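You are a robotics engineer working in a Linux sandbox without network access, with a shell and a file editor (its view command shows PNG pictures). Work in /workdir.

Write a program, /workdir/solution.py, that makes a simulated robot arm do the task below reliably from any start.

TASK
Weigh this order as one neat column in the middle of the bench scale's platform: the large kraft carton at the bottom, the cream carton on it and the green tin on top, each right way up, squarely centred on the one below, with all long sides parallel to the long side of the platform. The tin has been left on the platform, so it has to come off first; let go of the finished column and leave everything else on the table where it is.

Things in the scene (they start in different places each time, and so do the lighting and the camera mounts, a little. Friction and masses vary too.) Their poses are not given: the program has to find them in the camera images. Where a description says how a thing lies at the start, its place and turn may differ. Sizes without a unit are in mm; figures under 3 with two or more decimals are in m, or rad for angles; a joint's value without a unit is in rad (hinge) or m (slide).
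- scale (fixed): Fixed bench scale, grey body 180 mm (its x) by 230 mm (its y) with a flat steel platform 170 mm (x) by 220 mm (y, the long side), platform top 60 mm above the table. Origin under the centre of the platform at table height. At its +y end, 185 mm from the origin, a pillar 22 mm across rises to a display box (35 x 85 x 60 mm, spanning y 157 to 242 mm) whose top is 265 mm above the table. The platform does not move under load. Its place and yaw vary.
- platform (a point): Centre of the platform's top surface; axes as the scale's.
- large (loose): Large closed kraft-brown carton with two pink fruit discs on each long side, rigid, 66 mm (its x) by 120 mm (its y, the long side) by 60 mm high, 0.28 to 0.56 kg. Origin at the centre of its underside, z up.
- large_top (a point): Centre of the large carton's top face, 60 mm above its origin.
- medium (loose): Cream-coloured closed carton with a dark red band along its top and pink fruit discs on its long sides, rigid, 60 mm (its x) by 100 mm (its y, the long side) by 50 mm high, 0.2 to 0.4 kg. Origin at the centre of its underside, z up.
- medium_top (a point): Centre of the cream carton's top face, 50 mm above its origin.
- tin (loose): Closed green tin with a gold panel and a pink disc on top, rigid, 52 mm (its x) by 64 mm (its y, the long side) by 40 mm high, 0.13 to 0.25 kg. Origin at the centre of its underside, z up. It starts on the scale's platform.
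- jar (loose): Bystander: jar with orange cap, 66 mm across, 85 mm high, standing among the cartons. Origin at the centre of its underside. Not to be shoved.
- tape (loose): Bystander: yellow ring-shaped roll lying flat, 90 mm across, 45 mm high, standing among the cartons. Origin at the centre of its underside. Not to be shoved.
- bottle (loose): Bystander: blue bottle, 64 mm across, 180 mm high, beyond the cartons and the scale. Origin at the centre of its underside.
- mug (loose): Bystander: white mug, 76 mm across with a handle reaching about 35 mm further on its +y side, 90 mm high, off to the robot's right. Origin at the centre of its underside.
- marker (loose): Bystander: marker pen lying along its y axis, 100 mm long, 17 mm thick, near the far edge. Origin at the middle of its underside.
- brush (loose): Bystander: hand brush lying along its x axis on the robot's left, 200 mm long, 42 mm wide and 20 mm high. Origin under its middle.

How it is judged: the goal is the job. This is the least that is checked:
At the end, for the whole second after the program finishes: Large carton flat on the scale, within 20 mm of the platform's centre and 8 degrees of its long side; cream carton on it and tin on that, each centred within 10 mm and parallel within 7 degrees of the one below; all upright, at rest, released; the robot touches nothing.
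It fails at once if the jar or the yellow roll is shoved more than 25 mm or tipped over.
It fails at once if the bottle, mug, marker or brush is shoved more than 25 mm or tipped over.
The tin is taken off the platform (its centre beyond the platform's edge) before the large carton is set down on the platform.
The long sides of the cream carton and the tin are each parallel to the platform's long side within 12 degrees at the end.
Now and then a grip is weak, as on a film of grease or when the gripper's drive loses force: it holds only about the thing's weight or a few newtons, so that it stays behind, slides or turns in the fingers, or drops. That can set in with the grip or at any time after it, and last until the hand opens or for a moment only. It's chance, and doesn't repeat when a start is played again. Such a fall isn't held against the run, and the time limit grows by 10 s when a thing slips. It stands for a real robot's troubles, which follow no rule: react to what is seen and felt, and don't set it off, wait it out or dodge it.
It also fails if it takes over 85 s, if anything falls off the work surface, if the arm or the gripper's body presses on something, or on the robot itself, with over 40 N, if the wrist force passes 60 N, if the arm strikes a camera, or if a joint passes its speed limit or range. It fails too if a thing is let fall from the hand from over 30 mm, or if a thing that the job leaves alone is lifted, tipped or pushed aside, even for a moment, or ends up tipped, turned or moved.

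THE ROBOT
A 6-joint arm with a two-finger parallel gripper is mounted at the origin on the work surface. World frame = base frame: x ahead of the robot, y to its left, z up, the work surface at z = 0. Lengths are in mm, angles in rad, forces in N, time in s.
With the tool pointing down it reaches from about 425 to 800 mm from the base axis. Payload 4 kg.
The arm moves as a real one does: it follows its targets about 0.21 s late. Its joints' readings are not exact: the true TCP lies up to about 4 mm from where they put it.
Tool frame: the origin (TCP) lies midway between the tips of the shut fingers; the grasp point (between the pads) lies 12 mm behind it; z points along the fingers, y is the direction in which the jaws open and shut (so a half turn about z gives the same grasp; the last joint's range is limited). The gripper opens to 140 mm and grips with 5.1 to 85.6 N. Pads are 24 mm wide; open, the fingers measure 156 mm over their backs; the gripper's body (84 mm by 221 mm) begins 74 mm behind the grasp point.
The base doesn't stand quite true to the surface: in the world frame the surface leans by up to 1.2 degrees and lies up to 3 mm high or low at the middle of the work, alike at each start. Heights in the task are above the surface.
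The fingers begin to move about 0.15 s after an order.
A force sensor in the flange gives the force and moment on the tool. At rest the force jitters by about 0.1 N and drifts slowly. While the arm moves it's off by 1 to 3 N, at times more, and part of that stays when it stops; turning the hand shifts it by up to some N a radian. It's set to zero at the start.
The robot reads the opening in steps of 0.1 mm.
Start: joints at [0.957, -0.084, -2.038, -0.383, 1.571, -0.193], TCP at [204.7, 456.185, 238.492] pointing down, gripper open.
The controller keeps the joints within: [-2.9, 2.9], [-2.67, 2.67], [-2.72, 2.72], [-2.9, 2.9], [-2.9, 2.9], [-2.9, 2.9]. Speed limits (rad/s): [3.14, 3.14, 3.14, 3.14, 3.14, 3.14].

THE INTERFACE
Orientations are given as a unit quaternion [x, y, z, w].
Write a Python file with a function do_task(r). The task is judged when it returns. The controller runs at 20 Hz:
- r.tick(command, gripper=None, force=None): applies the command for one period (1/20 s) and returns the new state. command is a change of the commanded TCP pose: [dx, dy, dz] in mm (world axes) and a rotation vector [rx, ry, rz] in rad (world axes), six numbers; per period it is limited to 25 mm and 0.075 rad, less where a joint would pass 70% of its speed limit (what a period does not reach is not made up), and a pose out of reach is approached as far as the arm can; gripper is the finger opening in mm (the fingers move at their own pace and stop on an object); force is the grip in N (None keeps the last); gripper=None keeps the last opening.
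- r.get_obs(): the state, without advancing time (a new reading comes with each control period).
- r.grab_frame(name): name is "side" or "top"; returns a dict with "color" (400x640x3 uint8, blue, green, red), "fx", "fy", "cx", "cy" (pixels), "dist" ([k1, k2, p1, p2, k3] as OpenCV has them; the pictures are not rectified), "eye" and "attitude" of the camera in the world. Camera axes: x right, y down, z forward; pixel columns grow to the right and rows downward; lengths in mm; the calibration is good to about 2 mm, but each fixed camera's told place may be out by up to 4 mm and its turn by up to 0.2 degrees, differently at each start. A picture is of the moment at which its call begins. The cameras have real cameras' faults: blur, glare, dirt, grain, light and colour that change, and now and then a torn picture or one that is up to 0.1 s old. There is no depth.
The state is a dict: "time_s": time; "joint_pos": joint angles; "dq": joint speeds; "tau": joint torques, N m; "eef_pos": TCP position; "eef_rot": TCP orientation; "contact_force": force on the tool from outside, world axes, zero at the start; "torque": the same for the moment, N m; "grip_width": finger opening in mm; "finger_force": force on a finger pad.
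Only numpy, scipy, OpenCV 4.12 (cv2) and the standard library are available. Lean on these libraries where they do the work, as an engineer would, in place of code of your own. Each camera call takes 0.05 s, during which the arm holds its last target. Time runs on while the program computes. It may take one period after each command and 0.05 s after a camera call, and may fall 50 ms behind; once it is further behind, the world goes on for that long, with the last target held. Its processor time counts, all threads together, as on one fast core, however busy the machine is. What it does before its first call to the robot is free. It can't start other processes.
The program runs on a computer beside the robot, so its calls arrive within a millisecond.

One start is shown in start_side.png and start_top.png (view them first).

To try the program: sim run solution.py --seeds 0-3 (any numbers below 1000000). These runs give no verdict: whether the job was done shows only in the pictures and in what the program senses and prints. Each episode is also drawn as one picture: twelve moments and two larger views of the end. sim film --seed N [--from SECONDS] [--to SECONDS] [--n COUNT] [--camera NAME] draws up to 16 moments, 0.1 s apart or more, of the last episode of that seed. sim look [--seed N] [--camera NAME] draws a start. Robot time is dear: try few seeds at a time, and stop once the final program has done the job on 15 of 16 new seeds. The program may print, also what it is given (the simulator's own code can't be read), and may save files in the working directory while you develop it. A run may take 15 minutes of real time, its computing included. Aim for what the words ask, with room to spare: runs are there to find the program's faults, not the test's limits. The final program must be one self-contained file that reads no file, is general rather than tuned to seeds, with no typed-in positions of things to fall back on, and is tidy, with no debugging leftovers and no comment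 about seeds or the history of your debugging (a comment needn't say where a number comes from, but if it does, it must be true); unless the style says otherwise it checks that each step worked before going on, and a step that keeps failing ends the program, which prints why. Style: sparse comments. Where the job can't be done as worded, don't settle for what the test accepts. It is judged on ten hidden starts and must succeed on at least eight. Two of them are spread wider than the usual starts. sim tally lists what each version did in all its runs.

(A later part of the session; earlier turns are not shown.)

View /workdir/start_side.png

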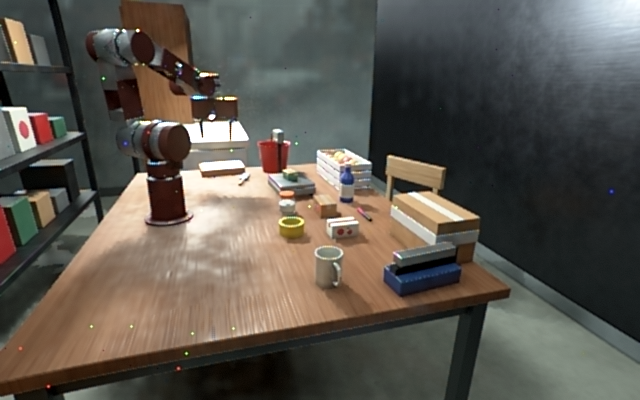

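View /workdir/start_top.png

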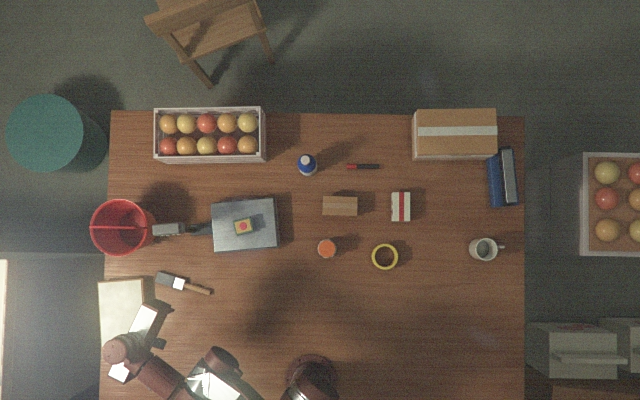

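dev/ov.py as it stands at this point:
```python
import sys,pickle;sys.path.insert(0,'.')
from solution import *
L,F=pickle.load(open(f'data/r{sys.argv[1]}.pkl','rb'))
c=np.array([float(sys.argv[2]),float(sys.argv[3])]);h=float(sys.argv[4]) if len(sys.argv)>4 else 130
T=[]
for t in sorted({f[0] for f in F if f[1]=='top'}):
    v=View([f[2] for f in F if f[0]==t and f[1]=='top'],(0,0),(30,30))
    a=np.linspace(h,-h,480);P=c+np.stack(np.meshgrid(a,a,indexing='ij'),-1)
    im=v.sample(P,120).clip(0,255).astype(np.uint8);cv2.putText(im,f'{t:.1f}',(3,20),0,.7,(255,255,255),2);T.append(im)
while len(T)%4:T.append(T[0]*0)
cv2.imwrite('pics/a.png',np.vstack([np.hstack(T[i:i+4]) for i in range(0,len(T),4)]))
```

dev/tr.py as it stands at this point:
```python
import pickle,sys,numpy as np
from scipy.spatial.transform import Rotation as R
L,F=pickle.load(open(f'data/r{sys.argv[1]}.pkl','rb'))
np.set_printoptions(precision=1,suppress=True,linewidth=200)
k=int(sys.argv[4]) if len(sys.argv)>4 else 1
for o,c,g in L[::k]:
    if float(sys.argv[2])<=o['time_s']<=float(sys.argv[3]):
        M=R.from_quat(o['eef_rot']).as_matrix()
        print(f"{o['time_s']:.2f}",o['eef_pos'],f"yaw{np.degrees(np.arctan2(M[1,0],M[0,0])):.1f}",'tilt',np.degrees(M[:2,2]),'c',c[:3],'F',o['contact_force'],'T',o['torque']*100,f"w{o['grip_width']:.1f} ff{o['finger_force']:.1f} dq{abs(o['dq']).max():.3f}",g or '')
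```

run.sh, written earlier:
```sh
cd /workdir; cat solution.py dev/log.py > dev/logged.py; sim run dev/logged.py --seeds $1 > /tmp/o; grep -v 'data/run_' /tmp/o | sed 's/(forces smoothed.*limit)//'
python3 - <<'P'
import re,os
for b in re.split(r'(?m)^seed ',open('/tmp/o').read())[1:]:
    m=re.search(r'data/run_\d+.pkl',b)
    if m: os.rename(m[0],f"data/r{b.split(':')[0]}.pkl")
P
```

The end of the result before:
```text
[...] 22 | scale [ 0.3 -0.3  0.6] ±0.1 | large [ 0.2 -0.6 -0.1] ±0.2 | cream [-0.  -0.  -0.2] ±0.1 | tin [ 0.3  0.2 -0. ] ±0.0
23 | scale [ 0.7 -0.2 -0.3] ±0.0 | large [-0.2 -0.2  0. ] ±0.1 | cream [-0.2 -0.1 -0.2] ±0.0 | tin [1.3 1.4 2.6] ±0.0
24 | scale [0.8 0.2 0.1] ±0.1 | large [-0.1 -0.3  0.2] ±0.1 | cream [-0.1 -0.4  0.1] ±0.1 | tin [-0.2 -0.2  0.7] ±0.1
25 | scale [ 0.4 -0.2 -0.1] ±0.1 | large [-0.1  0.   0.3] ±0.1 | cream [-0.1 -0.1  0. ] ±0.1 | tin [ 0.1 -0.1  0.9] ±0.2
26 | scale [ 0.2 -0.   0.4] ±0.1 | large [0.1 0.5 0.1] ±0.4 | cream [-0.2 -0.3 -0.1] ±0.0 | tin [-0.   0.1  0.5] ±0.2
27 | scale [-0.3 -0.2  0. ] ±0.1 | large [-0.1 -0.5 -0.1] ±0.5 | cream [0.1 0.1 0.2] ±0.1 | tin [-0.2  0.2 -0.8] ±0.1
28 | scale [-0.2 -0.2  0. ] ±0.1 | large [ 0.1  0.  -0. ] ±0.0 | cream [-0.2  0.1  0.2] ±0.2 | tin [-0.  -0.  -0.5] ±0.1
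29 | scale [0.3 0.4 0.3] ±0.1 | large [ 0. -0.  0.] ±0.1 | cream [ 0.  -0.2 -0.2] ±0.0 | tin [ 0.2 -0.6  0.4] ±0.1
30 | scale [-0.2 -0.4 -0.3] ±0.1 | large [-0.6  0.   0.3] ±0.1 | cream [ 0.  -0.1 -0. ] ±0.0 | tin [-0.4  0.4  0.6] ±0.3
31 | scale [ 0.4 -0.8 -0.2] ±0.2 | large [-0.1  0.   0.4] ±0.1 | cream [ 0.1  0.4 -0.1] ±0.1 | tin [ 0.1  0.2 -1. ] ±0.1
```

```bash
cd /workdir; for s in 4 21-22 0; do bash dev/run.sh $s; done
```

```text
seed 4: ran (69.43 s, 1.57 s of it while the program computed)
  peaks : {'wrist_N': 17.11, 'joint_speed': 0.66}
  printed:
    0.0 tin(491.0,152.6,64.1,b60,s0.77) -> tin(353.8,-260.8,-25.9,b0,s0.77) e=[0. 0.]
       12.5 touch dz=-6.7 w=51.816
       16.1 seen tin(350.5,-263.7,-25.3,b0,s0.73)
    16.1 large(675.8,-204.1,51.1,b0,s0.80) -> large(484.8,169.3,-19.0,b60,s0.80) e=[2.4 1.1]
       27.5 touch dz=11.3 w=65.824
       29.9 seen large(482.9,165.8,-18.8,b60,s0.74)
    29.9 cream(656.2,-15.1,4.7,b0,s0.92) -> cream(482.9,165.8,-18.8,b120,s0.92) e=[3.9 2.1]
        Grasp(twist=0.0, width=np.float64(100.0), opening=np.float64(140.0), shift=array([0., 0.]), tip=20)
       40.9 touch dz=3.1 w=99.96
       43.3 seen cream(483.3,171.1,-18.7,b120,s0.82)
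    43.3 cream(483.3,171.1,-18.7,b120,s0.82) -> cream(482.9,165.8,-18.8,b120,s0.82) e=[ 3.1 -1. ]
       51.5 touch dz=-0.4 w=59.839999999999996
       53.9 seen cream(483.8,165.6,-18.9,b120,s0.83)
    53.9 tin(350.5,-263.7,-25.3,b0,s0.73) -> tin(483.8,165.6,-18.9,b170,s0.73) e=[ 2.5 -0.4]
       65.4 touch dz=7.2 w=51.816
       67.6 seen tin(484.5,167.1,-18.8,b170,s0.77)
    large: 3.9 mm and 0.2 degrees from the one below.
    cream: 0.9 mm and 0.1 degrees from the one below.
    tin: 1.7 mm and 0.1 degrees from the one below.
seed 4 drawn, picture: /workdir/pics/film_35_4.png
1 run
seed 21: ran (58.18 s, 1.52 s of it while the program computed)
  peaks : {'wrist_N': 9.65, 'joint_speed': 0.5}
  printed:
    0.0 tin(619.1,271.6,-87.0,b60,s0.77) -> tin(470.6,380.7,3.0,b0,s0.77) e=[0. 0.]
        Grasp(twist=0.0, width=np.float64(64.0), opening=np.float64(104.0), shift=array([0., 0.]), tip=16)
       12.4 touch dz=1.1 w=64.056
       14.8 seen tin(465.7,392.3,1.1,b0,s0.74)
    14.8 large(601.4,-287.4,31.1,b0,s0.78) -> large(597.0,233.9,-18.9,b60,s0.78) e=[-5.  -9.8]
       27.1 touch dz=8.1 w=65.824
       29.7 seen large(597.7,233.2,-18.8,b60,s0.78)
    29.7 cream(422.7,-276.6,35.9,b0,s0.89) -> cream(597.7,233.2,-18.8,b120,s0.89) e=[ -5.4 -11.3]
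       41.4 touch dz=8.5 w=59.839999999999996
       44.0 seen cream(597.0,234.4,-18.6,b120,s0.76)
    44.0 tin(465.7,392.3,1.0,b0,s0.74) -> tin(597.0,234.4,-18.6,b170,s0.74) e=[ -6.2 -11.8]
       54.0 touch dz=-10.7 w=51.816
       56.5 seen tin(596.4,232.7,-18.9,b170,s0.77)
    large: 0.9 mm and 0.1 degrees from the one below.
    cream: 1.4 mm and 0.2 degrees from the one below.
    tin: 1.9 mm and 0.3 degrees from the one below.
seed 22: ran (43.78 s, 1.52 s of it while the program computed)
  peaks : {'wrist_N': 13.92, 'joint_speed': 0.58}
  printed:
    0.0 tin(521.8,262.6,87.2,b60,s0.76) -> tin(387.7,248.2,-2.8,b0,s0.76) e=[0. 0.]
        Grasp(twist=0.0, width=np.float64(64.0), opening=np.float64(104.0), shift=array([0., 0.]), tip=16)
       12.2 touch dz=-0.3 w=63.78399999999999
       14.5 seen tin(385.4,251.2,-1.9,b0,s0.79)
    14.5 large(421.1,-292.2,-2.3,b0,s0.66) -> large(559.8,201.7,7.1,b60,s0.66) e=[-0.5 -2.6]
       26.0 touch dz=7.7 w=65.824
       28.6 seen large(559.4,201.6,7.4,b60,s0.78)
    28.6 cream(553.1,-144.4,80.8,b0,s0.90) -> cream(559.4,201.6,7.4,b120,s0.90) e=[-0.2 -2.5]
       39.4 touch dz=5.6 w=59.839999999999996
    Stopped: the cream is not to be seen right way up.
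seed 21 drawn, picture: /workdir/pics/film_37_21.png
seed 22 drawn, picture: /workdir/pics/film_37_22.png
2 run
seed 0: ran (79.9 s, 2.35 s of it while the program computed)
  peaks : {'wrist_N': 11.39, 'joint_speed': 0.5}
  printed:
    0.0 tin(626.6,221.5,-7.2,b60,s0.76) -> tin(440.1,291.6,82.8,b0,s0.76) e=[0. 0.]
    Moving the tin: it slipped out of the fingers.
       10.0 seen tin(637.8,220.4,-9.3,b60,s0.76)
    10.0 tin(637.8,220.4,-9.3,b60,s0.76) -> tin(443.2,299.9,80.7,b0,s0.76) e=[0. 0.]
       21.2 touch dz=1.1 w=51.816
       23.6 seen tin(442.4,307.2,79.7,b0,s0.73)
    23.6 large(425.8,-338.0,-64.9,b0,s0.77) -> large(584.6,208.9,-22.4,b60,s0.77) e=[-4.7 -5.2]
       35.5 touch dz=8.3 w=65.96000000000001
       38.1 seen large(584.2,209.2,-22.1,b60,s0.72)
    38.1 cream(603.4,-361.1,0.5,b0,s0.91) -> cream(584.2,209.2,-22.1,b120,s0.91) e=[-4.1 -4.8]
        Grasp(twist=0.0, width=np.float64(100.0), opening=np.float64(140.0), shift=array([0., 0.]), tip=20)
    Moving the cream: it slipped out of the fingers.
       50.0 seen cream(603.3,-369.3,0.3,b0,s0.91)
    50.0 cream(603.3,-369.3,0.3,b0,s0.91) -> cream(584.3,209.2,-22.1,b120,s0.91) e=[-4.1 -4.8]
        Grasp(twist=0.0, width=np.float64(100.0), opening=np.float64(140.0), shift=array([0., 0.]), tip=20)
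       63.1 touch dz=9.3 w=99.96
       65.7 seen cream(584.4,209.6,-21.9,b120,s0.80)
    65.7 tin(442.4,307.2,79.6,b0,s0.73) -> tin(584.4,209.6,-21.9,b170,s0.73) e=[-5.2 -6.1]
       75.7 touch dz=-1.8 w=51.816
       78.1 seen tin(585.1,210.1,-21.6,b170,s0.72)
    large: 0.4 mm and 0.3 degrees from the one below.
    cream: 0.4 mm and 0.3 degrees from the one below.
    tin: 0.9 mm and 0.3 degrees from the one below.
seed 0 drawn, picture: /workdir/pics/film_38_0.png
1 run
```

```bash
cd /workdir; python3 dev/ov.py 22 559 202; python3 dev/tr.py 0 4.8 8 1| cut -c1-150; echo;  python3 dev/tr.py 0 43 46.5 1| cut -c1-150; python3 dev/tr.py 4 33 36 2
```

View /workdir/pics/a.png

```text
4.84 [627.7 223.  132.5] yaw82.9 tilt [0.1 0. ] c [0. 0. 0.] F [-2.6  0.4  0.2] T [0.2 9.9 1.5] w91.9 ff0.0 dq0.013 
4.89 [627.6 222.9 132.2] yaw82.9 tilt [0.1 0. ] c [0. 0. 0.] F [-2.5  0.3 -0.2] T [ 1.1 11.1 -0. ] w91.9 ff0.0 dq0.009 
4.94 [627.6 222.8 132. ] yaw82.9 tilt [0.1 0. ] c [-1.  -1.3 -2.2] F [-2.4  0.4  0.1] T [ 1.5 10.1  1.1] w91.9 ff0.0 dq0.009 
4.99 [627.6 222.7 131.8] yaw82.8 tilt [0.1 0. ] c [ 0.   0.  -0.2] F [-2.3  0.2  0.2] T [0.9 8.9 1.6] w91.9 ff0.0 dq0.027 
5.04 [627.4 222.5 131.4] yaw82.8 tilt [0.1 0. ] c [ 0.   0.  -1.2] F [-2.7 -0.1  0.4] T [2.  9.5 0.9] w91.9 ff0.0 dq0.038 
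5.09 [627.1 222.  130.5] yaw82.8 tilt [0. 0.] c [ 0.   0.  -2.8] F [-2.7  0.3 -0.2] T [0.5 9.3 0.6] w91.9 ff0.0 dq0.039 
5.14 [626.8 221.6 129.5] yaw82.8 tilt [-0.  0.] c [ 0.   0.  -3.8] F [-3.2 -0.3 -0.7] T [-1.6  9.6  0.3] w91.9 ff0.0 dq0.060 
5.19 [626.8 221.5 128.3] yaw82.8 tilt [0. 0.] c [ 0.  0. -4.] F [-2.9 -0.7  0.8] T [-0.9 11.6  1.4] w91.9 ff0.0 dq0.103 
5.24 [627.  221.5 126.4] yaw82.8 tilt [0.1 0. ] c [ 0.  0. -4.] F [-2.2 -0.2  0.9] T [ 1.7  7.8 -0.4] w91.9 ff0.0 dq0.138 
5.29 [626.9 221.4 123.5] yaw82.8 tilt [0. 0.] c [ 0.  0. -4.] F [-2.  -0.1  0.6] T [1.9 7.8 0.3] w91.9 ff0.0 dq0.158 
5.34 [626.6 221.3 119.8] yaw82.8 tilt [-0.  0.] c [ 0.  0. -4.] F [-2.5  0.2  0.8] T [ 1.1  9.5 -0.2] w91.9 ff0.0 dq0.172 
5.39 [626.3 221.2 115.8] yaw82.8 tilt [-0.1 -0. ] c [ 0.  0. -4.] F [-2.7  0.6 -0.3] T [ 0.1  8.9 -0.1] w91.9 ff0.0 dq0.188 
5.44 [626.2 221.2 111.8] yaw82.8 tilt [-0.1 -0. ] c [ 0.  0. -4.] F [-2.9 -0.   0.7] T [-0.2  9.5  1. ] w91.9 ff0.0 dq0.198 
5.49 [626.2 221.2 108. ] yaw82.8 tilt [-0.1 -0. ] c [ 0.  0. -4.] F [-2.4 -0.4  0.7] T [1.2 8.6 1.7] w91.9 ff0.0 dq0.203 
5.54 [626.2 221.2 104.1] yaw82.8 tilt [-0.1 -0. ] c [ 0.  0. -4.] F [-2.4  0.1  0.5] T [-0.1  8.7  0.4] w91.9 ff0.0 dq0.206 
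5.59 [626.3 221.2 100.3] yaw82.8 tilt [-0.1 -0. ] c [ 0.  0. -4.] F [-3.5  0.6  0.6] T [ 0.9 10.4  0.4] w91.9 ff0.0 dq0.205 
5.64 [626.3 221.2  96.4] yaw82.8 tilt [-0.1 -0. ] c [ 0.  0. -4.] F [-3.   0.1  0.2] T [0.7 9.6 0.6] w91.9 ff0.0 dq0.203 
5.69 [626.3 221.2  92.5] yaw82.8 tilt [-0.1 -0. ] c [ 0.   0.  -3.4] F [-2.4  0.   0.9] T [-0.6  8.7  1. ] w91.9 ff0.0 dq0.203 
5.74 [626.3 221.2  88.5] yaw82.8 tilt [-0.1 -0. ] c [ 0.  0. -2.] F [-2. -0.  1.] T [ 2.6  8.9 -0.1] w91.9 ff0.0 dq0.198 
5.79 [626.2 221.2  84.6] yaw82.8 tilt [-0.1 -0. ] c [ 0.   0.  -0.6] F [-2.  -0.6  0.5] T [2.2 8.5 0.8] w91.9 ff0.0 dq0.175 
5.84 [626.  221.1  81.1] yaw82.8 tilt [-0.1 -0. ] c [0. 0. 0.] F [-1.6 -0.3 -0.4] T [1.4 7.4 0.1] w91.9 ff0.0 dq0.135 
5.89 [625.7 221.1  78.3] yaw82.8 tilt [-0.2 -0. ] c [0. 0. 0.] F [-2.5 -0.6 -0.1] T [-0.4  8.7  1. ] w91.9 ff0.0 dq0.098 
5.94 [625.7 221.1  76.7] yaw82.8 tilt [-0.2 -0. ] c [0. 0. 0.] F [-2.2 -0.  -0.5] T [-1.6 10.8  0.8] w91.9 ff0.0 dq0.069 
5.99 [626.  221.2  76.1] yaw82.8 tilt [-0.1 -0. ] c [0. 0. 0.] F [-2.2  0.8 -0.1] T [1.3 8.6 0.9] w91.9 ff0.0 dq0.050 
6.04 [626.4 221.3  76. ] yaw82.8 tilt [-0.1 -0. ] c [0. 0. 0.] F [-2.3  0.2  0.3] T [1.6 9.2 1. ] w91.9 ff0.0 dq0.031 
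6.09 [626.6 221.3  76. ] yaw82.8 tilt [-0.  0.] c [0. 0. 0.] F [-2.3  0.4 -0.1] T [2.4 8.7 0.6] w91.9 ff0.0 dq0.017 
6.14 [626.6 221.3  75.9] yaw82.8 tilt [-0.  0.] c [0. 0. 0.] F [-2.6  0.4  0.1] T [0.7 9.6 0.2] w87.2 ff0.0 dq0.009 
6.19 [626.6 221.3  75.7] yaw82.8 tilt [-0.  0.] c [0. 0. 0.] F [-2.5  0.2 -0.3] T [1.1 8.9 0.9] w78.2 ff0.0 dq0.004 
6.24 [626.5 221.3  75.5] yaw82.8 tilt [-0.  0.] c [0. 0. 0.] F [-2.7  0.6 -0.3] T [0.7 8.6 1.2] w67.9 ff0.0 dq0.005 
6.29 [626.3 221.4  75.3] yaw82.8 tilt [-0.1  0. ] c [0. 0. 0.] F [-3.6  0.8 -0.7] T [14.1 20.   0.1] w57.0 ff0.0 dq0.032 
6.34 [626.4 221.3  75.2] yaw82.8 tilt [-0.  0.] c [0. 0. 0.] F [-1.9  0.5 -0.5] T [1.9 6.5 1.3] w51.8 ff39.9 dq0.012 
6.39 [626.4 221.3  75.2] yaw82.8 tilt [-0.  0.] c [0. 0. 0.] F [-2.6  0.   0.6] T [ 1.6 22.6  0.6] w51.8 ff39.9 dq0.007 
6.44 [626.4 221.3  75.2] yaw82.8 tilt [-0.  0.] c [0. 0. 0.] F [-2.8  0.2  0.8] T [-4.8 22.   0.4] w51.8 ff39.9 dq0.003 
6.49 [626.4 221.3  75.2] yaw82.8 tilt [-0.  0.] c [0.  0.  0.2] F [-2.8  0.3  1. ] T [-0.3 29.   0.6] w51.8 ff39.9 dq0.001 
6.54 [626.4 221.3  75.2] yaw82.8 tilt [-0.  0.] c [0.  0.  1.5] F [-2.6  0.3  0.9] T [ 0.1 20.6  1.5] w52.0 ff12.6 dq0.004 
6.59 [626.4 221.3  75.2] yaw82.8 tilt [-0.  0.] c [0.  0.  3.6] F [-2.4  0.5  0.5] T [ 1.3 16.1  1.4] w52.0 ff6.1 dq0.005 
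6.64 [626.4 221.3  75.2] yaw82.8 tilt [-0.1  0. ] c [0.  0.  5.7] F [-1.4  0.4  0.4] T [ 6.9 -0.8  1.5] w52.0 ff5.6 dq0.041 
6.69 [625.5 221.   75.4] yaw82.8 tilt [-0.2 -0. ] c [0.  0.  6.9] F [-1.3  0.4 -1.1] T [2.1 4.9 0.4] w52.0 ff5.6 dq0.134 
6.74 [624.4 220.8  76.8] yaw82.8 tilt [-0.4 -0.1] c [0.  0.  6.9] F [-2.7  0.1 -2. ] T [-1.1  3.7 -0.1] w52.0 ff5.6 dq0.195 
6.79 [624.2 220.9  80.7] yaw82.8 tilt [-0.4 -0.1] c [0.  0.  5.5] F [-3.2 -0.2 -2.5] T [ 0.3 15.3  0. ] w52.0 ff5.6 dq0.241 
6.84 [625.  221.1  86.9] yaw82.8 tilt [-0.3 -0. ] c [0.  0.  3.4] F [-2.6 -0.1 -1.2] T [ 2.8 18.6 -0.3] w52.0 ff5.6 dq0.255 
6.89 [626.1 221.3  93.9] yaw82.8 tilt [-0.1  0. ] c [0.  0.  1.3] F [-2.8 -0.3  0.9] T [ 1.3 19.1  1.1] w52.0 ff5.6 dq0.242 
6.94 [627.1 221.5 100.3] yaw82.8 tilt [0.1 0. ] c [0.  0.  0.1] F [-2.7  0.2  0.4] T [-0.1 13.1  1.7] w52.0 ff5.6 dq0.209 
6.99 [627.5 221.8 104.9] yaw82.8 tilt [0.2 0.1] c [-0.1  0.   0. ] F [-2.7  1.6  0.4] T [18.7 16.8 -0.3] w44.5 ff0.0 dq0.140 
7.04 [627.6 221.7 107.7] yaw82.8 tilt [0.2 0.1] c [-0.6  0.2  0. ] F [-2.4  0.7  1. ] T [7.8 8.5 1.5] w22.2 ff0.0 dq0.114 
7.09 [627.2 221.4 108.7] yaw82.8 tilt [0.1 0. ] c [0. 0. 0.] F [-2.7  0.7  0.3] T [1.5 7.3 0.6] w7.8 ff0.0 dq0.076 92.0
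7.14 [626.5 221.2 108.8] yaw82.9 tilt [0. 0.] c [0. 0. 0.] F [-2.6  0.3  0.2] T [-0.4 10.4  0.3] w2.7 ff0.0 dq0.052 
7.19 [626.1 221.3 108.9] yaw82.9 tilt [-0.1  0. ] c [0. 0. 0.] F [-2.2  0.6 -0.2] T [ 2.4 10.   0.1] w1.0 ff0.0 dq0.026 
7.24 [626.1 221.3 109.3] yaw83.0 tilt [-0.  0.] c [0. 0. 0.] F [-1.8  0.7 -0.7] T [1.9 7.6 0.1] w5.8 ff0.0 dq0.015 
7.29 [626.2 221.1 109.6] yaw83.0 tilt [-0. -0.] c [0. 0. 0.] F [-2.3  0.4 -0.6] T [-1.   7.7  0.5] w14.7 ff0.0 dq0.009 
7.34 [626.1 221.1 109.7] yaw83.0 tilt [-0. -0.] c [0. 0. 0.] F [-1.9 -0.2 -0.6] T [-0.1  7.9  1.8] w25.2 ff0.0 dq0.007 
7.39 [625.9 221.2 109.7] yaw83.0 tilt [-0.1 -0. ] c [0. 0. 0.] F [-2.3  0.3 -0.2] T [0.8 8.4 0.8] w36.0 ff0.0 dq0.006 
7.44 [625.8 221.2 109.7] yaw83.0 tilt [-0.1 -0. ] c [0. 0. 0.] F [-2.3  0.2 -0.7] T [-0.1  7.3  1. ] w47.1 ff0.0 dq0.004 
7.49 [625.8 221.1 109.7] yaw83.0 tilt [-0.1 -0. ] c [0. 0. 0.] F [-2.   0.  -0.5] T [-0.   6.3  0.3] w58.2 ff0.0 dq0.003 
7.54 [625.8 221.1 109.8] yaw83.0 tilt [-0.1 -0. ] c [0. 0. 0.] F [-1.8  0.7 -0.4] T [0.2 7.5 1.5] w69.4 ff0.0 dq0.006 
7.59 [625.8 221.2 109.8] yaw83.0 tilt [-0.1 -0. ] c [0. 0. 0.] F [-2.   0.3 -0.6] T [1.2 6.6 0.7] w80.5 ff0.0 dq0.002 
7.64 [625.8 221.2 109.8] yaw83.0 tilt [-0.1 -0. ] c [0. 0. 0.] F [-1.8  0.4 -0.5] T [0.9 6.8 0.8] w88.0 ff0.0 dq0.002 
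7.69 [625.8 221.1 109.9] yaw83.0 tilt [-0.1 -0. ] c [0. 0. 0.] F [-1.6  0.5 -0.6] T [-0.1  7.2  0.8] w90.6 ff0.0 dq0.004 
7.74 [625.7 221.2 109.9] yaw83.0 tilt [-0.1 -0. ] c [0.  0.  0.3] F [-2.   0.5 -0.5] T [ 0.9  5.9 -0.3] w91.5 ff0.0 dq0.003 
7.79 [625.7 221.3 109.9] yaw83.0 tilt [-0.1 -0. ] c [0.  0.  2.3] F [-1.8  0.6 -0.8] T [ 1.6  7.1 -0.6] w91.8 ff0.0 dq0.004 
7.84 [625.6 221.3 109.9] yaw83.0 tilt [-0.1 -0. ] c [0.  0.  6.1] F [-1.6  0.4 -0.5] T [ 2.7  5.7 -0.1] w91.9 ff0.0 dq0.027 
7.89 [625.  221.2 110.1] yaw83.0 tilt [-0.2 -0. ] c [ 0.   0.  10.7] F [-1.5  0.6 -0.6] T [1.7 4.6 1. ] w91.9 ff0.0 dq0.093 
7.94 [624.  220.9 111.2] yaw83.0 tilt [-0.4 -0.1] c [ 0.   0.  15.4] F [-2.7  0.4 -1.7] T [-0.4  8.3  1.9] w91.9 ff0.0 dq0.219 
7.99 [623.2 220.8 115. ] yaw83.0 tilt [-0.5 -0.1] c [ 0.   0.  19.2] F [-3.7 -0.5 -3.3] T [ 0.3 10.  -0.1] w91.9 ff0.0 dq0.377 

43.02 [ 599.9 -363.3   82.5] yaw0.7 tilt [-0.1  0.1] c [0. 0. 0.] F [ 5.9 -5.4 -0.3] T [-19.  -21.   -7.2] w139.9 ff0.0 dq0.112 
43.07 [ 600.4 -364.1   82.8] yaw0.7 tilt [ 0. -0.] c [0. 0. 0.] F [ 6.1 -5.5  0.6] T [-21.1 -21.4  -7.4] w139.9 ff0.0 dq0.070 
43.12 [ 600.6 -364.7   82.8] yaw0.7 tilt [ 0.1 -0.1] c [0. 0. 0.] F [ 5.9 -5.9  0.7] T [-21.1 -22.   -7.6] w139.9 ff0.0 dq0.037 
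43.17 [ 600.4 -364.8   82.5] yaw0.7 tilt [ 0.1 -0.1] c [0. 0. 0.] F [ 6.5 -5.4  0.3] T [-20.6 -21.5  -7. ] w139.9 ff0.0 dq0.019 
43.22 [ 600.1 -364.9   81.9] yaw0.7 tilt [ 0.1 -0.1] c [0. 0. 0.] F [ 6.1 -5.5  0.4] T [-19.2 -20.3  -7.7] w139.9 ff0.0 dq0.012 
43.27 [ 599.9 -364.9   81.4] yaw0.6 tilt [ 0.1 -0.1] c [-0.8 -1.1 -1.9] F [ 6.1 -5.4  0.1] T [-18.8 -20.7  -7.5] w139.9 ff0.0 dq0.009 
43.32 [ 599.7 -364.9   81.1] yaw0.6 tilt [ 0.1 -0.1] c [-0.   0.  -0.2] F [ 6.  -5.3  0.4] T [-17.1 -21.3  -6.8] w139.9 ff0.0 dq0.014 
43.37 [ 599.6 -365.2   80.7] yaw0.6 tilt [ 0.1 -0. ] c [ 0.   0.  -1.2] F [ 6.3 -5.   0.2] T [-18.1 -22.9  -6.3] w139.9 ff0.0 dq0.023 
43.42 [ 599.1 -365.4   79.7] yaw0.6 tilt [ 0. -0.] c [ 0.   0.  -2.8] F [ 6.  -5.6  0. ] T [-18.8 -19.4  -7.1] w139.9 ff0.0 dq0.033 
43.47 [ 598.7 -365.7   78.6] yaw0.5 tilt [-0.  0.] c [ 0.   0.  -3.8] F [ 6.4 -5.8 -0.1] T [-20.1 -19.   -6.5] w139.9 ff0.0 dq0.044 
43.52 [ 598.8 -366.1   77.5] yaw0.5 tilt [-0.  0.] c [ 0.  0. -4.] F [ 6.1 -5.5  0.5] T [-19.1 -20.   -7.4] w139.9 ff0.0 dq0.084 
43.57 [ 599.1 -366.4   75.9] yaw0.5 tilt [ 0. -0.] c [ 0.  0. -4.] F [ 6.6 -5.8  0.8] T [-20.2 -22.3  -7. ] w139.9 ff0.0 dq0.116 
43.62 [ 599.2 -366.4   73.2] yaw0.5 tilt [ 0. -0.] c [ 0.  0. -4.] F [ 6.9 -5.7  1. ] T [-20.9 -22.3  -6.7] w139.9 ff0.0 dq0.132 
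43.67 [ 598.9 -366.2   69.4] yaw0.5 tilt [-0.  0.] c [ 0.  0. -4.] F [ 6.9 -6.4  0.7] T [-20.4 -21.6  -8. ] w139.9 ff0.0 dq0.146 
43.72 [ 598.5 -366.    65.2] yaw0.5 tilt [-0.1  0.1] c [ 0.  0. -4.] F [ 5.5 -6.1 -0.1] T [-19.5 -20.6  -7.9] w139.9 ff0.0 dq0.156 
43.77 [ 598.4 -365.8   61.1] yaw0.5 tilt [-0.1  0.1] c [ 0.  0. -4.] F [ 6.3 -6.2  0.6] T [-19.7 -20.8  -7.1] w139.9 ff0.0 dq0.166 
43.82 [ 598.3 -365.8   57.2] yaw0.5 tilt [-0.1  0.1] c [ 0.  0. -4.] F [ 6.7 -5.5  0.4] T [-21.7 -21.9  -7.6] w139.9 ff0.0 dq0.172 
43.87 [ 598.4 -365.9   53.4] yaw0.5 tilt [-0.1  0.1] c [ 0.  0. -4.] F [ 5.8 -6.6  0.6] T [-19.8 -22.   -8. ] w139.9 ff0.0 dq0.172 
43.92 [ 598.5 -365.9   49.6] yaw0.5 tilt [-0.1  0.1] c [ 0.  0. -4.] F [ 6.6 -6.   0.4] T [-20.4 -23.6  -7.4] w139.9 ff0.0 dq0.173 
43.97 [ 598.5 -366.    45.7] yaw0.5 tilt [-0.1  0.1] c [ 0.  0. -4.] F [ 6.1 -5.6  1.3] T [-20.8 -21.7  -7. ] w139.9 ff0.0 dq0.170 
44.02 [ 598.5 -366.    41.7] yaw0.5 tilt [-0.1  0.1] c [ 0.  0. -4.] F [ 5.8 -6.   0.6] T [-20.9 -21.2  -7.2] w139.9 ff0.0 dq0.171 
44.07 [ 598.5 -366.    37.8] yaw0.5 tilt [-0.1  0.1] c [ 0.   0.  -3.8] F [ 6.2 -6.3 -0. ] T [-21.1 -21.2  -6.8] w139.9 ff0.0 dq0.169 
44.12 [ 598.5 -365.9   33.8] yaw0.5 tilt [-0.1  0.1] c [ 0.   0.  -2.8] F [ 6.4 -5.4  1. ] T [-20.4 -22.5  -6.6] w139.9 ff0.0 dq0.167 
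44.17 [ 598.3 -365.8   29.7] yaw0.5 tilt [-0.1  0.1] c [ 0.   0.  -1.2] F [ 6.7 -5.1  0.8] T [-21.  -21.7  -7.6] w139.9 ff0.0 dq0.165 
44.22 [ 598.  -365.6   25.7] yaw0.5 tilt [-0.2  0.1] c [ 0.   0.  -0.2] F [ 6.9 -5.8 -0.3] T [-21.  -21.9  -6. ] w139.9 ff0.0 dq0.149 
44.27 [ 597.7 -365.3   22.3] yaw0.5 tilt [-0.2  0.2] c [0. 0. 0.] F [ 6.3 -5.6 -0.8] T [-19.4 -22.1  -7.4] w139.9 ff0.0 dq0.114 
44.32 [ 597.5 -365.2   20.1] yaw0.5 tilt [-0.2  0.2] c [0. 0. 0.] F [ 5.8 -5.3 -0.7] T [-18.3 -20.   -7.5] w139.9 ff0.0 dq0.072 
44.37 [ 597.7 -365.3   19.1] yaw0.5 tilt [-0.2  0.2] c [0. 0. 0.] F [ 5.5 -5.6 -0.7] T [-19.8 -19.5  -7. ] w139.9 ff0.0 dq0.050 
44.42 [ 598.1 -365.6   19. ] yaw0.5 tilt [-0.1  0.1] c [0. 0. 0.] F [ 5.7 -5.6  0. ] T [-20.  -21.4  -7.6] w139.9 ff0.0 dq0.036 
44.47 [ 598.5 -365.9   19.1] yaw0.5 tilt [-0.1  0.1] c [0. 0. 0.] F [ 6.1 -5.6 -0. ] T [-22.  -22.9  -6.6] w139.9 ff0.0 dq0.020 
44.52 [ 598.7 -366.1   19.2] yaw0.5 tilt [-0.  0.] c [0. 0. 0.] F [ 6.4 -5.4  0.1] T [-20.6 -22.   -7.3] w139.9 ff0.0 dq0.010 
44.57 [ 598.7 -366.1   19. ] yaw0.5 tilt [-0.  0.] c [0. 0. 0.] F [ 6.  -5.5  0.1] T [-20.4 -21.4  -6.7] w135.2 ff0.0 dq0.006 
44.62 [ 598.6 -366.    18.8] yaw0.5 tilt [-0.1  0.1] c [0. 0. 0.] F [ 6.1 -5.7  0.2] T [-19.5 -20.1  -5.9] w126.2 ff0.0 dq0.005 
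44.67 [ 598.6 -366.    18.7] yaw0.5 tilt [-0.1  0.1] c [0. 0. 0.] F [ 6.1 -5.6  0.3] T [-19.9 -20.6  -6.8] w115.9 ff0.0 dq0.005 
44.72 [ 598.6 -366.    18.6] yaw0.5 tilt [-0.1  0.1] c [0. 0. 0.] F [ 6.  -5.5  0.1] T [-20.3 -20.8  -7.2] w105.0 ff0.0 dq0.002 
44.77 [ 598.7 -365.9   18.6] yaw0.5 tilt [-0.1  0.1] c [0. 0. 0.] F [ 5.7 -5.8  0.1] T [-11.3 -15.7  -6.3] w100.0 ff39.9 dq0.005 
44.82 [ 598.7 -365.9   18.6] yaw0.5 tilt [-0.   0.1] c [0. 0. 0.] F [ 5.6 -5.7  1.1] T [  3.  -11.2  -4.3] w100.0 ff39.9 dq0.007 
44.87 [ 598.7 -365.9   18.6] yaw0.5 tilt [-0.   0.1] c [0. 0. 0.] F [ 5.3 -5.4  1.1] T [ 6.3 -6.4 -3.8] w100.0 ff39.9 dq0.005 
44.92 [ 598.8 -365.8   18.5] yaw0.5 tilt [-0.   0.1] c [0.  0.  0.1] F [ 6.4 -3.5  0.6] T [  8.1 -30.   -7.7] w99.8 ff30.0 dq0.018 
44.97 [ 598.7 -365.8   18.4] yaw0.5 tilt [-0.1  0.1] c [0.  0.  1.1] F [ 6.5 -6.2 -0.6] T [-18.7 -28.   -7.1] w100.0 ff6.7 dq0.003 
45.02 [ 598.5 -366.    18.3] yaw0.5 tilt [-0.1  0.1] c [0.  0.  2.8] F [ 6.3 -6.4 -0.1] T [-20.2 -24.9  -8.2] w100.1 ff5.0 dq0.005 
45.07 [ 598.5 -366.1   18.3] yaw0.5 tilt [-0.1  0.1] c [0. 0. 5.] F [ 6.4 -6.3 -0.5] T [-23.9 -26.8  -8. ] w100.1 ff4.8 dq0.013 
45.12 [ 598.1 -365.7   18.5] yaw0.5 tilt [-0.1  0.1] c [0.  0.  7.2] F [ 6.3 -6.4 -1.3] T [-21.7 -24.4  -7.7] w100.1 ff4.8 dq0.093 
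45.17 [ 597.6 -365.4   20.1] yaw0.5 tilt [-0.2  0.2] c [0.  0.  8.9] F [ 5.9 -6.6 -2.1] T [-19.2 -22.5  -7.3] w100.1 ff4.8 dq0.145 
45.22 [ 597.5 -365.3   23.8] yaw0.5 tilt [-0.3  0.2] c [0.  0.  9.9] F [ 5.5 -6.4 -1.7] T [-18.9 -20.3  -7.7] w100.1 ff4.8 dq0.213 
45.27 [ 597.7 -365.5   29.8] yaw0.5 tilt [-0.2  0.2] c [ 0.  0. 10.] F [ 5.7 -5.2 -1.7] T [-12.  -21.4  -8. ] w100.1 ff4.8 dq0.288 
45.32 [ 598.2 -365.7   37.6] yaw0.5 tilt [-0.2  0.2] c [ 0.  0. 10.] F [ 6.6 -4.8 -2.3] T [-10.2 -22.3  -7.3] w100.0 ff4.8 dq0.344 
45.37 [ 598.8 -365.4   46.4] yaw0.5 tilt [-0.1  0.2] c [ 0.  0. 10.] F [ 8.8 -2.9 -2.7] T [ 23.8 -46.4  -7.7] w92.9 ff0.0 dq0.367 
45.42 [ 598.7 -365.9   55.5] yaw0.5 tilt [-0.1  0.1] c [ 0.  0. 10.] F [ 7.4 -4.8 -1.8] T [-10.6 -31.2  -7.1] w70.6 ff0.0 dq0.395 
45.47 [ 598.5 -366.5   65.1] yaw0.5 tilt [-0.1  0. ] c [0. 0. 0.] F [ 5.3 -6.6 -1.1] T [-21.2 -21.5  -7.1] w48.3 ff0.0 dq0.418 140.0
45.52 [ 598.9 -366.8   74.8] yaw0.5 tilt [-0. -0.] c [0. 0. 0.] F [ 5.4 -6.1 -0.4] T [-20.1 -17.8  -6.9] w26.0 ff0.0 dq0.351 
45.57 [ 600.1 -367.1   83.8] yaw0.5 tilt [ 0.2 -0.2] c [0. 0. 0.] F [ 6.  -6.8  1.6] T [-19.  -23.5  -7.7] w9.2 ff0.0 dq0.254 
45.62 [ 600.6 -367.5   89.6] yaw0.5 tilt [ 0.3 -0.3] c [0. 0. 0.] F [ 6.7 -6.   1.8] T [-22.2 -25.6  -7.1] w14.1 ff0.0 dq0.172 
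45.67 [ 599.8 -367.4   91.6] yaw0.5 tilt [ 0.2 -0.2] c [0. 0. 0.] F [ 5.6 -5.8  0.8] T [-23.2 -20.6  -7.2] w23.1 ff0.0 dq0.134 
45.72 [ 598.7 -366.6   91.3] yaw0.5 tilt [-0. -0.] c [0. 0. 0.] F [ 6.1 -5.2 -0.1] T [-21.6 -18.3  -7.1] w33.5 ff0.0 dq0.097 
45.77 [ 598.2 -365.7   90.8] yaw0.5 tilt [-0.1  0.1] c [0. 0. 0.] F [ 5.8 -5.2 -0.7] T [-18.3 -20.9  -7.4] w44.3 ff0.0 dq0.051 
45.82 [ 598.  -365.5   91. ] yaw0.5 tilt [-0.2  0.1] c [0. 0. 0.] F [ 6.1 -5.5 -0.3] T [-18.7 -21.6  -7.9] w55.4 ff0.0 dq0.020 
45.87 [ 597.9 -365.8   91.4] yaw0.5 tilt [-0.2  0.1] c [0. 0. 0.] F [ 6.3 -5.9 -0.3] T [-21.4 -21.2  -7.8] w66.5 ff0.0 dq0.015 
45.92 [ 597.8 -365.9   91.7] yaw0.5 tilt [-0.2  0.1] c [0. 0. 0.] F [ 6.1 -5.4 -0.4] T [-22.1 -20.6  -6.8] w77.7 ff0.0 dq0.014 
45.97 [ 598.  -365.6   91.9] yaw0.5 tilt [-0.2  0.1] c [0. 0. 0.] F [ 6.3 -5.7 -0.4] T [-19.1 -21.6  -6.8] w88.8 ff0.0 dq0.009 
46.02 [ 598.1 -365.6   92.1] yaw0.5 tilt [-0.2  0.1] c [0. 0. 0.] F [ 6.6 -5.5 -0.4] T [-18.8 -22.1  -7. ] w100.0 ff0.0 dq0.007 
46.07 [ 598.  -365.9   92.4] yaw0.5 tilt [-0.1  0.1] c [0. 0. 0.] F [ 6.1 -5.8 -0.6] T [-22.2 -21.5  -6.8] w111.1 ff0.0 dq0.006 
46.12 [ 598.1 -366.    92.6] yaw0.5 tilt [-0.1  0.1] c [0. 0. 0.] F [ 5.9 -6.3  0.2] T [-22.7 -20.9  -6.6] w122.3 ff0.0 dq0.003 
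46.17 [ 598.3 -365.9   92.7] yaw0.5 tilt [-0.1  0.1] c [0. 0. 0.] F [ 6.2 -5.8 -0.1] T [-19.8 -20.8  -5.9] w132.7 ff0.0 dq0.005 
46.22 [ 598.3 -365.8   92.8] yaw0.5 tilt [-0.1  0.1] c [0. 0. 0.] F [ 6.6 -5.9 -0. ] T [-20.  -21.6  -7.5] w137.5 ff0.0 dq0.003 
46.27 [ 598.2 -366.    92.9] yaw0.5 tilt [-0.1  0.1] c [0.  0.  0.3] F [ 6.1 -6.1 -0.2] T [-21.1 -21.   -6.7] w139.1 ff0.0 dq0.005 
46.32 [ 598.2 -366.1   93. ] yaw0.5 tilt [-0.1  0.1] c [0.  0.  2.3] F [ 6.  -6.3 -0.4] T [-22.4 -20.5  -7.8] w139.7 ff0.0 dq0.003 
46.37 [ 598.3 -365.9   93.1] yaw0.5 tilt [-0.1  0.1] c [0.  0.  6.1] F [ 6.2 -5.6 -0.6] T [-21.3 -21.9  -6.5] w139.9 ff0.0 dq0.025 
46.42 [ 598.  -365.6   93.4] yaw0.5 tilt [-0.2  0.1] c [ 0.   0.  10.7] F [ 6.1 -5.4 -1.7] T [-20.8 -22.5  -7. ] w139.9 ff0.0 dq0.089 
46.47 [ 597.4 -365.3   94.9] yaw0.5 tilt [-0.3  0.2] c [ 0.   0.  15.4] F [ 7.3 -5.3 -2.8] T [-22.1 -22.8  -7.1] w139.9 ff0.0 dq0.199 
33.02 [660.1 -11.2 280.7] yaw4.3 tilt [ 0.2 -0.2] c [  0.    0.  -19.2] F [-0.6  3.2  2.2] T [10.2  1.7 -3.4] w139.9 ff0.0 dq0.430 
33.12 [661.8 -11.8 262.8] yaw4.6 tilt [ 0.5 -0.2] c [  0.    0.  -21.5] F [0.  3.8 2.6] T [12.8  0.1 -3.4] w139.9 ff0.0 dq0.790 
33.22 [661.9 -12.  228.9] yaw4.7 tilt [ 0.3 -0.2] c [  0.    0.  -21.5] F [-0.7  3.4  0.6] T [10.5  0.4 -2.8] w139.9 ff0.0 dq1.033 
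33.32 [661.8 -12.1 188.6] yaw4.7 tilt [ 0.1 -0.1] c [  0.    0.  -18.4] F [1.6 4.1 1.5] T [13.7 -1.  -3. ] w139.9 ff0.0 dq1.132 
33.42 [661.3 -12.1 147.2] yaw4.7 tilt [-0.1 -0.1] c [ 0.   0.  -9.6] F [ 1.3  3.8 -1. ] T [11.6 -3.2 -3.7] w139.9 ff0.0 dq1.029 
33.52 [659.1 -11.9 111.1] yaw4.7 tilt [-0.4 -0. ] c [ 0.   0.  -1.7] F [-0.7  4.7 -2.9] T [ 9.8 -2.5 -3. ] w139.9 ff0.0 dq0.730 
33.62 [657.5 -11.7  89. ] yaw4.7 tilt [-0.6 -0. ] c [0. 0. 0.] F [-1.1  4.5 -1.6] T [10.9 -0.2 -2.5] w139.9 ff0.0 dq0.392 
33.72 [658.  -11.7  80.9] yaw4.7 tilt [-0.4 -0. ] c [0. 0. 0.] F [0.4 3.9 0.2] T [10.4 -0.5 -3.6] w139.9 ff0.0 dq0.174 
33.82 [659.6 -12.1  80.5] yaw4.7 tilt [-0.  -0.1] c [0. 0. 0.] F [-0.2  4.3  0.2] T [11.5 -1.4 -3.4] w139.9 ff0.0 dq0.074 
33.92 [660.2 -12.5  80.6] yaw4.7 tilt [ 0.2 -0.1] c [0. 0. 0.] F [-0.3  4.4  0.3] T [10.4 -0.2 -3.5] w139.9 ff0.0 dq0.022 
34.02 [659.9 -12.6  80. ] yaw4.7 tilt [ 0.1 -0.1] c [0. 0. 0.] F [ 0.1  4.1 -0.1] T [11.4 -0.  -2.1] w139.9 ff0.0 dq0.010 
34.12 [659.8 -12.7  79.6] yaw4.7 tilt [ 0.1 -0.1] c [ 0.   0.  -0.2] F [0.2 4.3 0.1] T [12.  -0.2 -3.7] w139.9 ff0.0 dq0.008 
34.22 [659.6 -13.   79.1] yaw4.7 tilt [ 0.1 -0. ] c [ 0.   0.  -2.8] F [0.1 3.9 0.6] T [12.1  1.1 -4.3] w139.9 ff0.0 dq0.017 
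34.32 [659.7 -13.2  77.7] yaw4.6 tilt [ 0. -0.] c [ 0.  0. -4.] F [0.4 3.9 0.8] T [10.6  0.2 -4. ] w139.9 ff0.0 dq0.067 
34.42 [660.1 -13.2  73.2] yaw4.6 tilt [ 0. -0.] c [ 0.  0. -4.] F [-0.6  3.6  0.3] T [12.2  0.1 -4.4] w139.9 ff0.0 dq0.145 
34.52 [660.1 -13.3  66.3] yaw4.6 tilt [-0.  0.] c [ 0.  0. -4.] F [0.4 3.2 1.1] T [10.2 -2.7 -3.7] w139.9 ff0.0 dq0.173 
34.62 [659.6 -13.2  58.1] yaw4.6 tilt [-0.1  0. ] c [ 0.  0. -4.] F [0.7 4.6 1.5] T [10.4  0.5 -2.6] w139.9 ff0.0 dq0.187 
34.72 [659.6 -13.2  50.3] yaw4.6 tilt [-0.1  0. ] c [ 0.  0. -4.] F [-0.3  3.8  0.3] T [11.2 -0.6 -3. ] w139.9 ff0.0 dq0.190 
34.82 [659.7 -13.2  42.5] yaw4.6 tilt [-0.1  0. ] c [ 0.  0. -4.] F [-0.8  5.3 -0.7] T [11.9 -1.  -4.3] w139.9 ff0.0 dq0.187 
34.92 [659.7 -13.2  34.6] yaw4.6 tilt [-0.1  0. ] c [ 0.   0.  -2.8] F [-0.3  3.8  0.3] T [10.3 -0.  -3.6] w139.9 ff0.0 dq0.187 
35.02 [659.2 -13.2  26.6] yaw4.6 tilt [-0.1  0. ] c [ 0.   0.  -0.2] F [0.1 4.1 0.5] T [11.3 -1.3 -3.8] w139.9 ff0.0 dq0.161 
35.12 [658.5 -13.1  21. ] yaw4.6 tilt [-0.2  0. ] c [0. 0. 0.] F [ 0.1  4.3 -0.3] T [10.8  0.9 -4.4] w139.9 ff0.0 dq0.077 
35.22 [659.1 -13.1  19.7] yaw4.6 tilt [-0.1  0. ] c [0. 0. 0.] F [0.  4.2 0. ] T [10.4 -0.2 -4. ] w139.9 ff0.0 dq0.036 
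35.32 [659.8 -13.3  19.8] yaw4.6 tilt [-0.  0.] c [0. 0. 0.] F [0.1 3.8 0.1] T [10.3 -0.8 -4. ] w139.9 ff0.0 dq0.012 
35.42 [659.8 -13.2  19.5] yaw4.6 tilt [-0.  0.] c [0. 0. 0.] F [-0.1  4.1  0. ] T [11.1 -0.1 -3.2] w126.2 ff0.0 dq0.004 
35.52 [659.7 -13.3  19.3] yaw4.6 tilt [-0.  0.] c [0. 0. 0.] F [-0.1  4.9 -0.1] T [ 6.4 -4.2 -4.1] w105.0 ff0.9 dq0.081 
35.62 [659.8 -13.3  19.3] yaw4.6 tilt [-0. -0.] c [0. 0. 0.] F [-0.1  3.5  0.1] T [-12.5   2.7  -3.2] w100.0 ff39.9 dq0.005 
35.72 [659.9 -13.3  19.3] yaw4.6 tilt [-0.  0.] c [0.  0.  0.1] F [-0.6  4.2  1.3] T [ 0.8 12.3 -7.5] w100.0 ff39.9 dq0.008 
35.82 [659.9 -13.3  19.3] yaw4.6 tilt [-0.  0.] c [0.  0.  2.8] F [-0.9  4.3  1.7] T [ 2.5 17.1 -6.6] w100.0 ff39.9 dq0.004 
35.92 [659.2 -13.2  19.4] yaw4.6 tilt [-0.1  0. ] c [0.  0.  7.2] F [ 0.6  3.9 -2.2] T [11.3 -6.7 -3.6] w100.0 ff39.9 dq0.113
```

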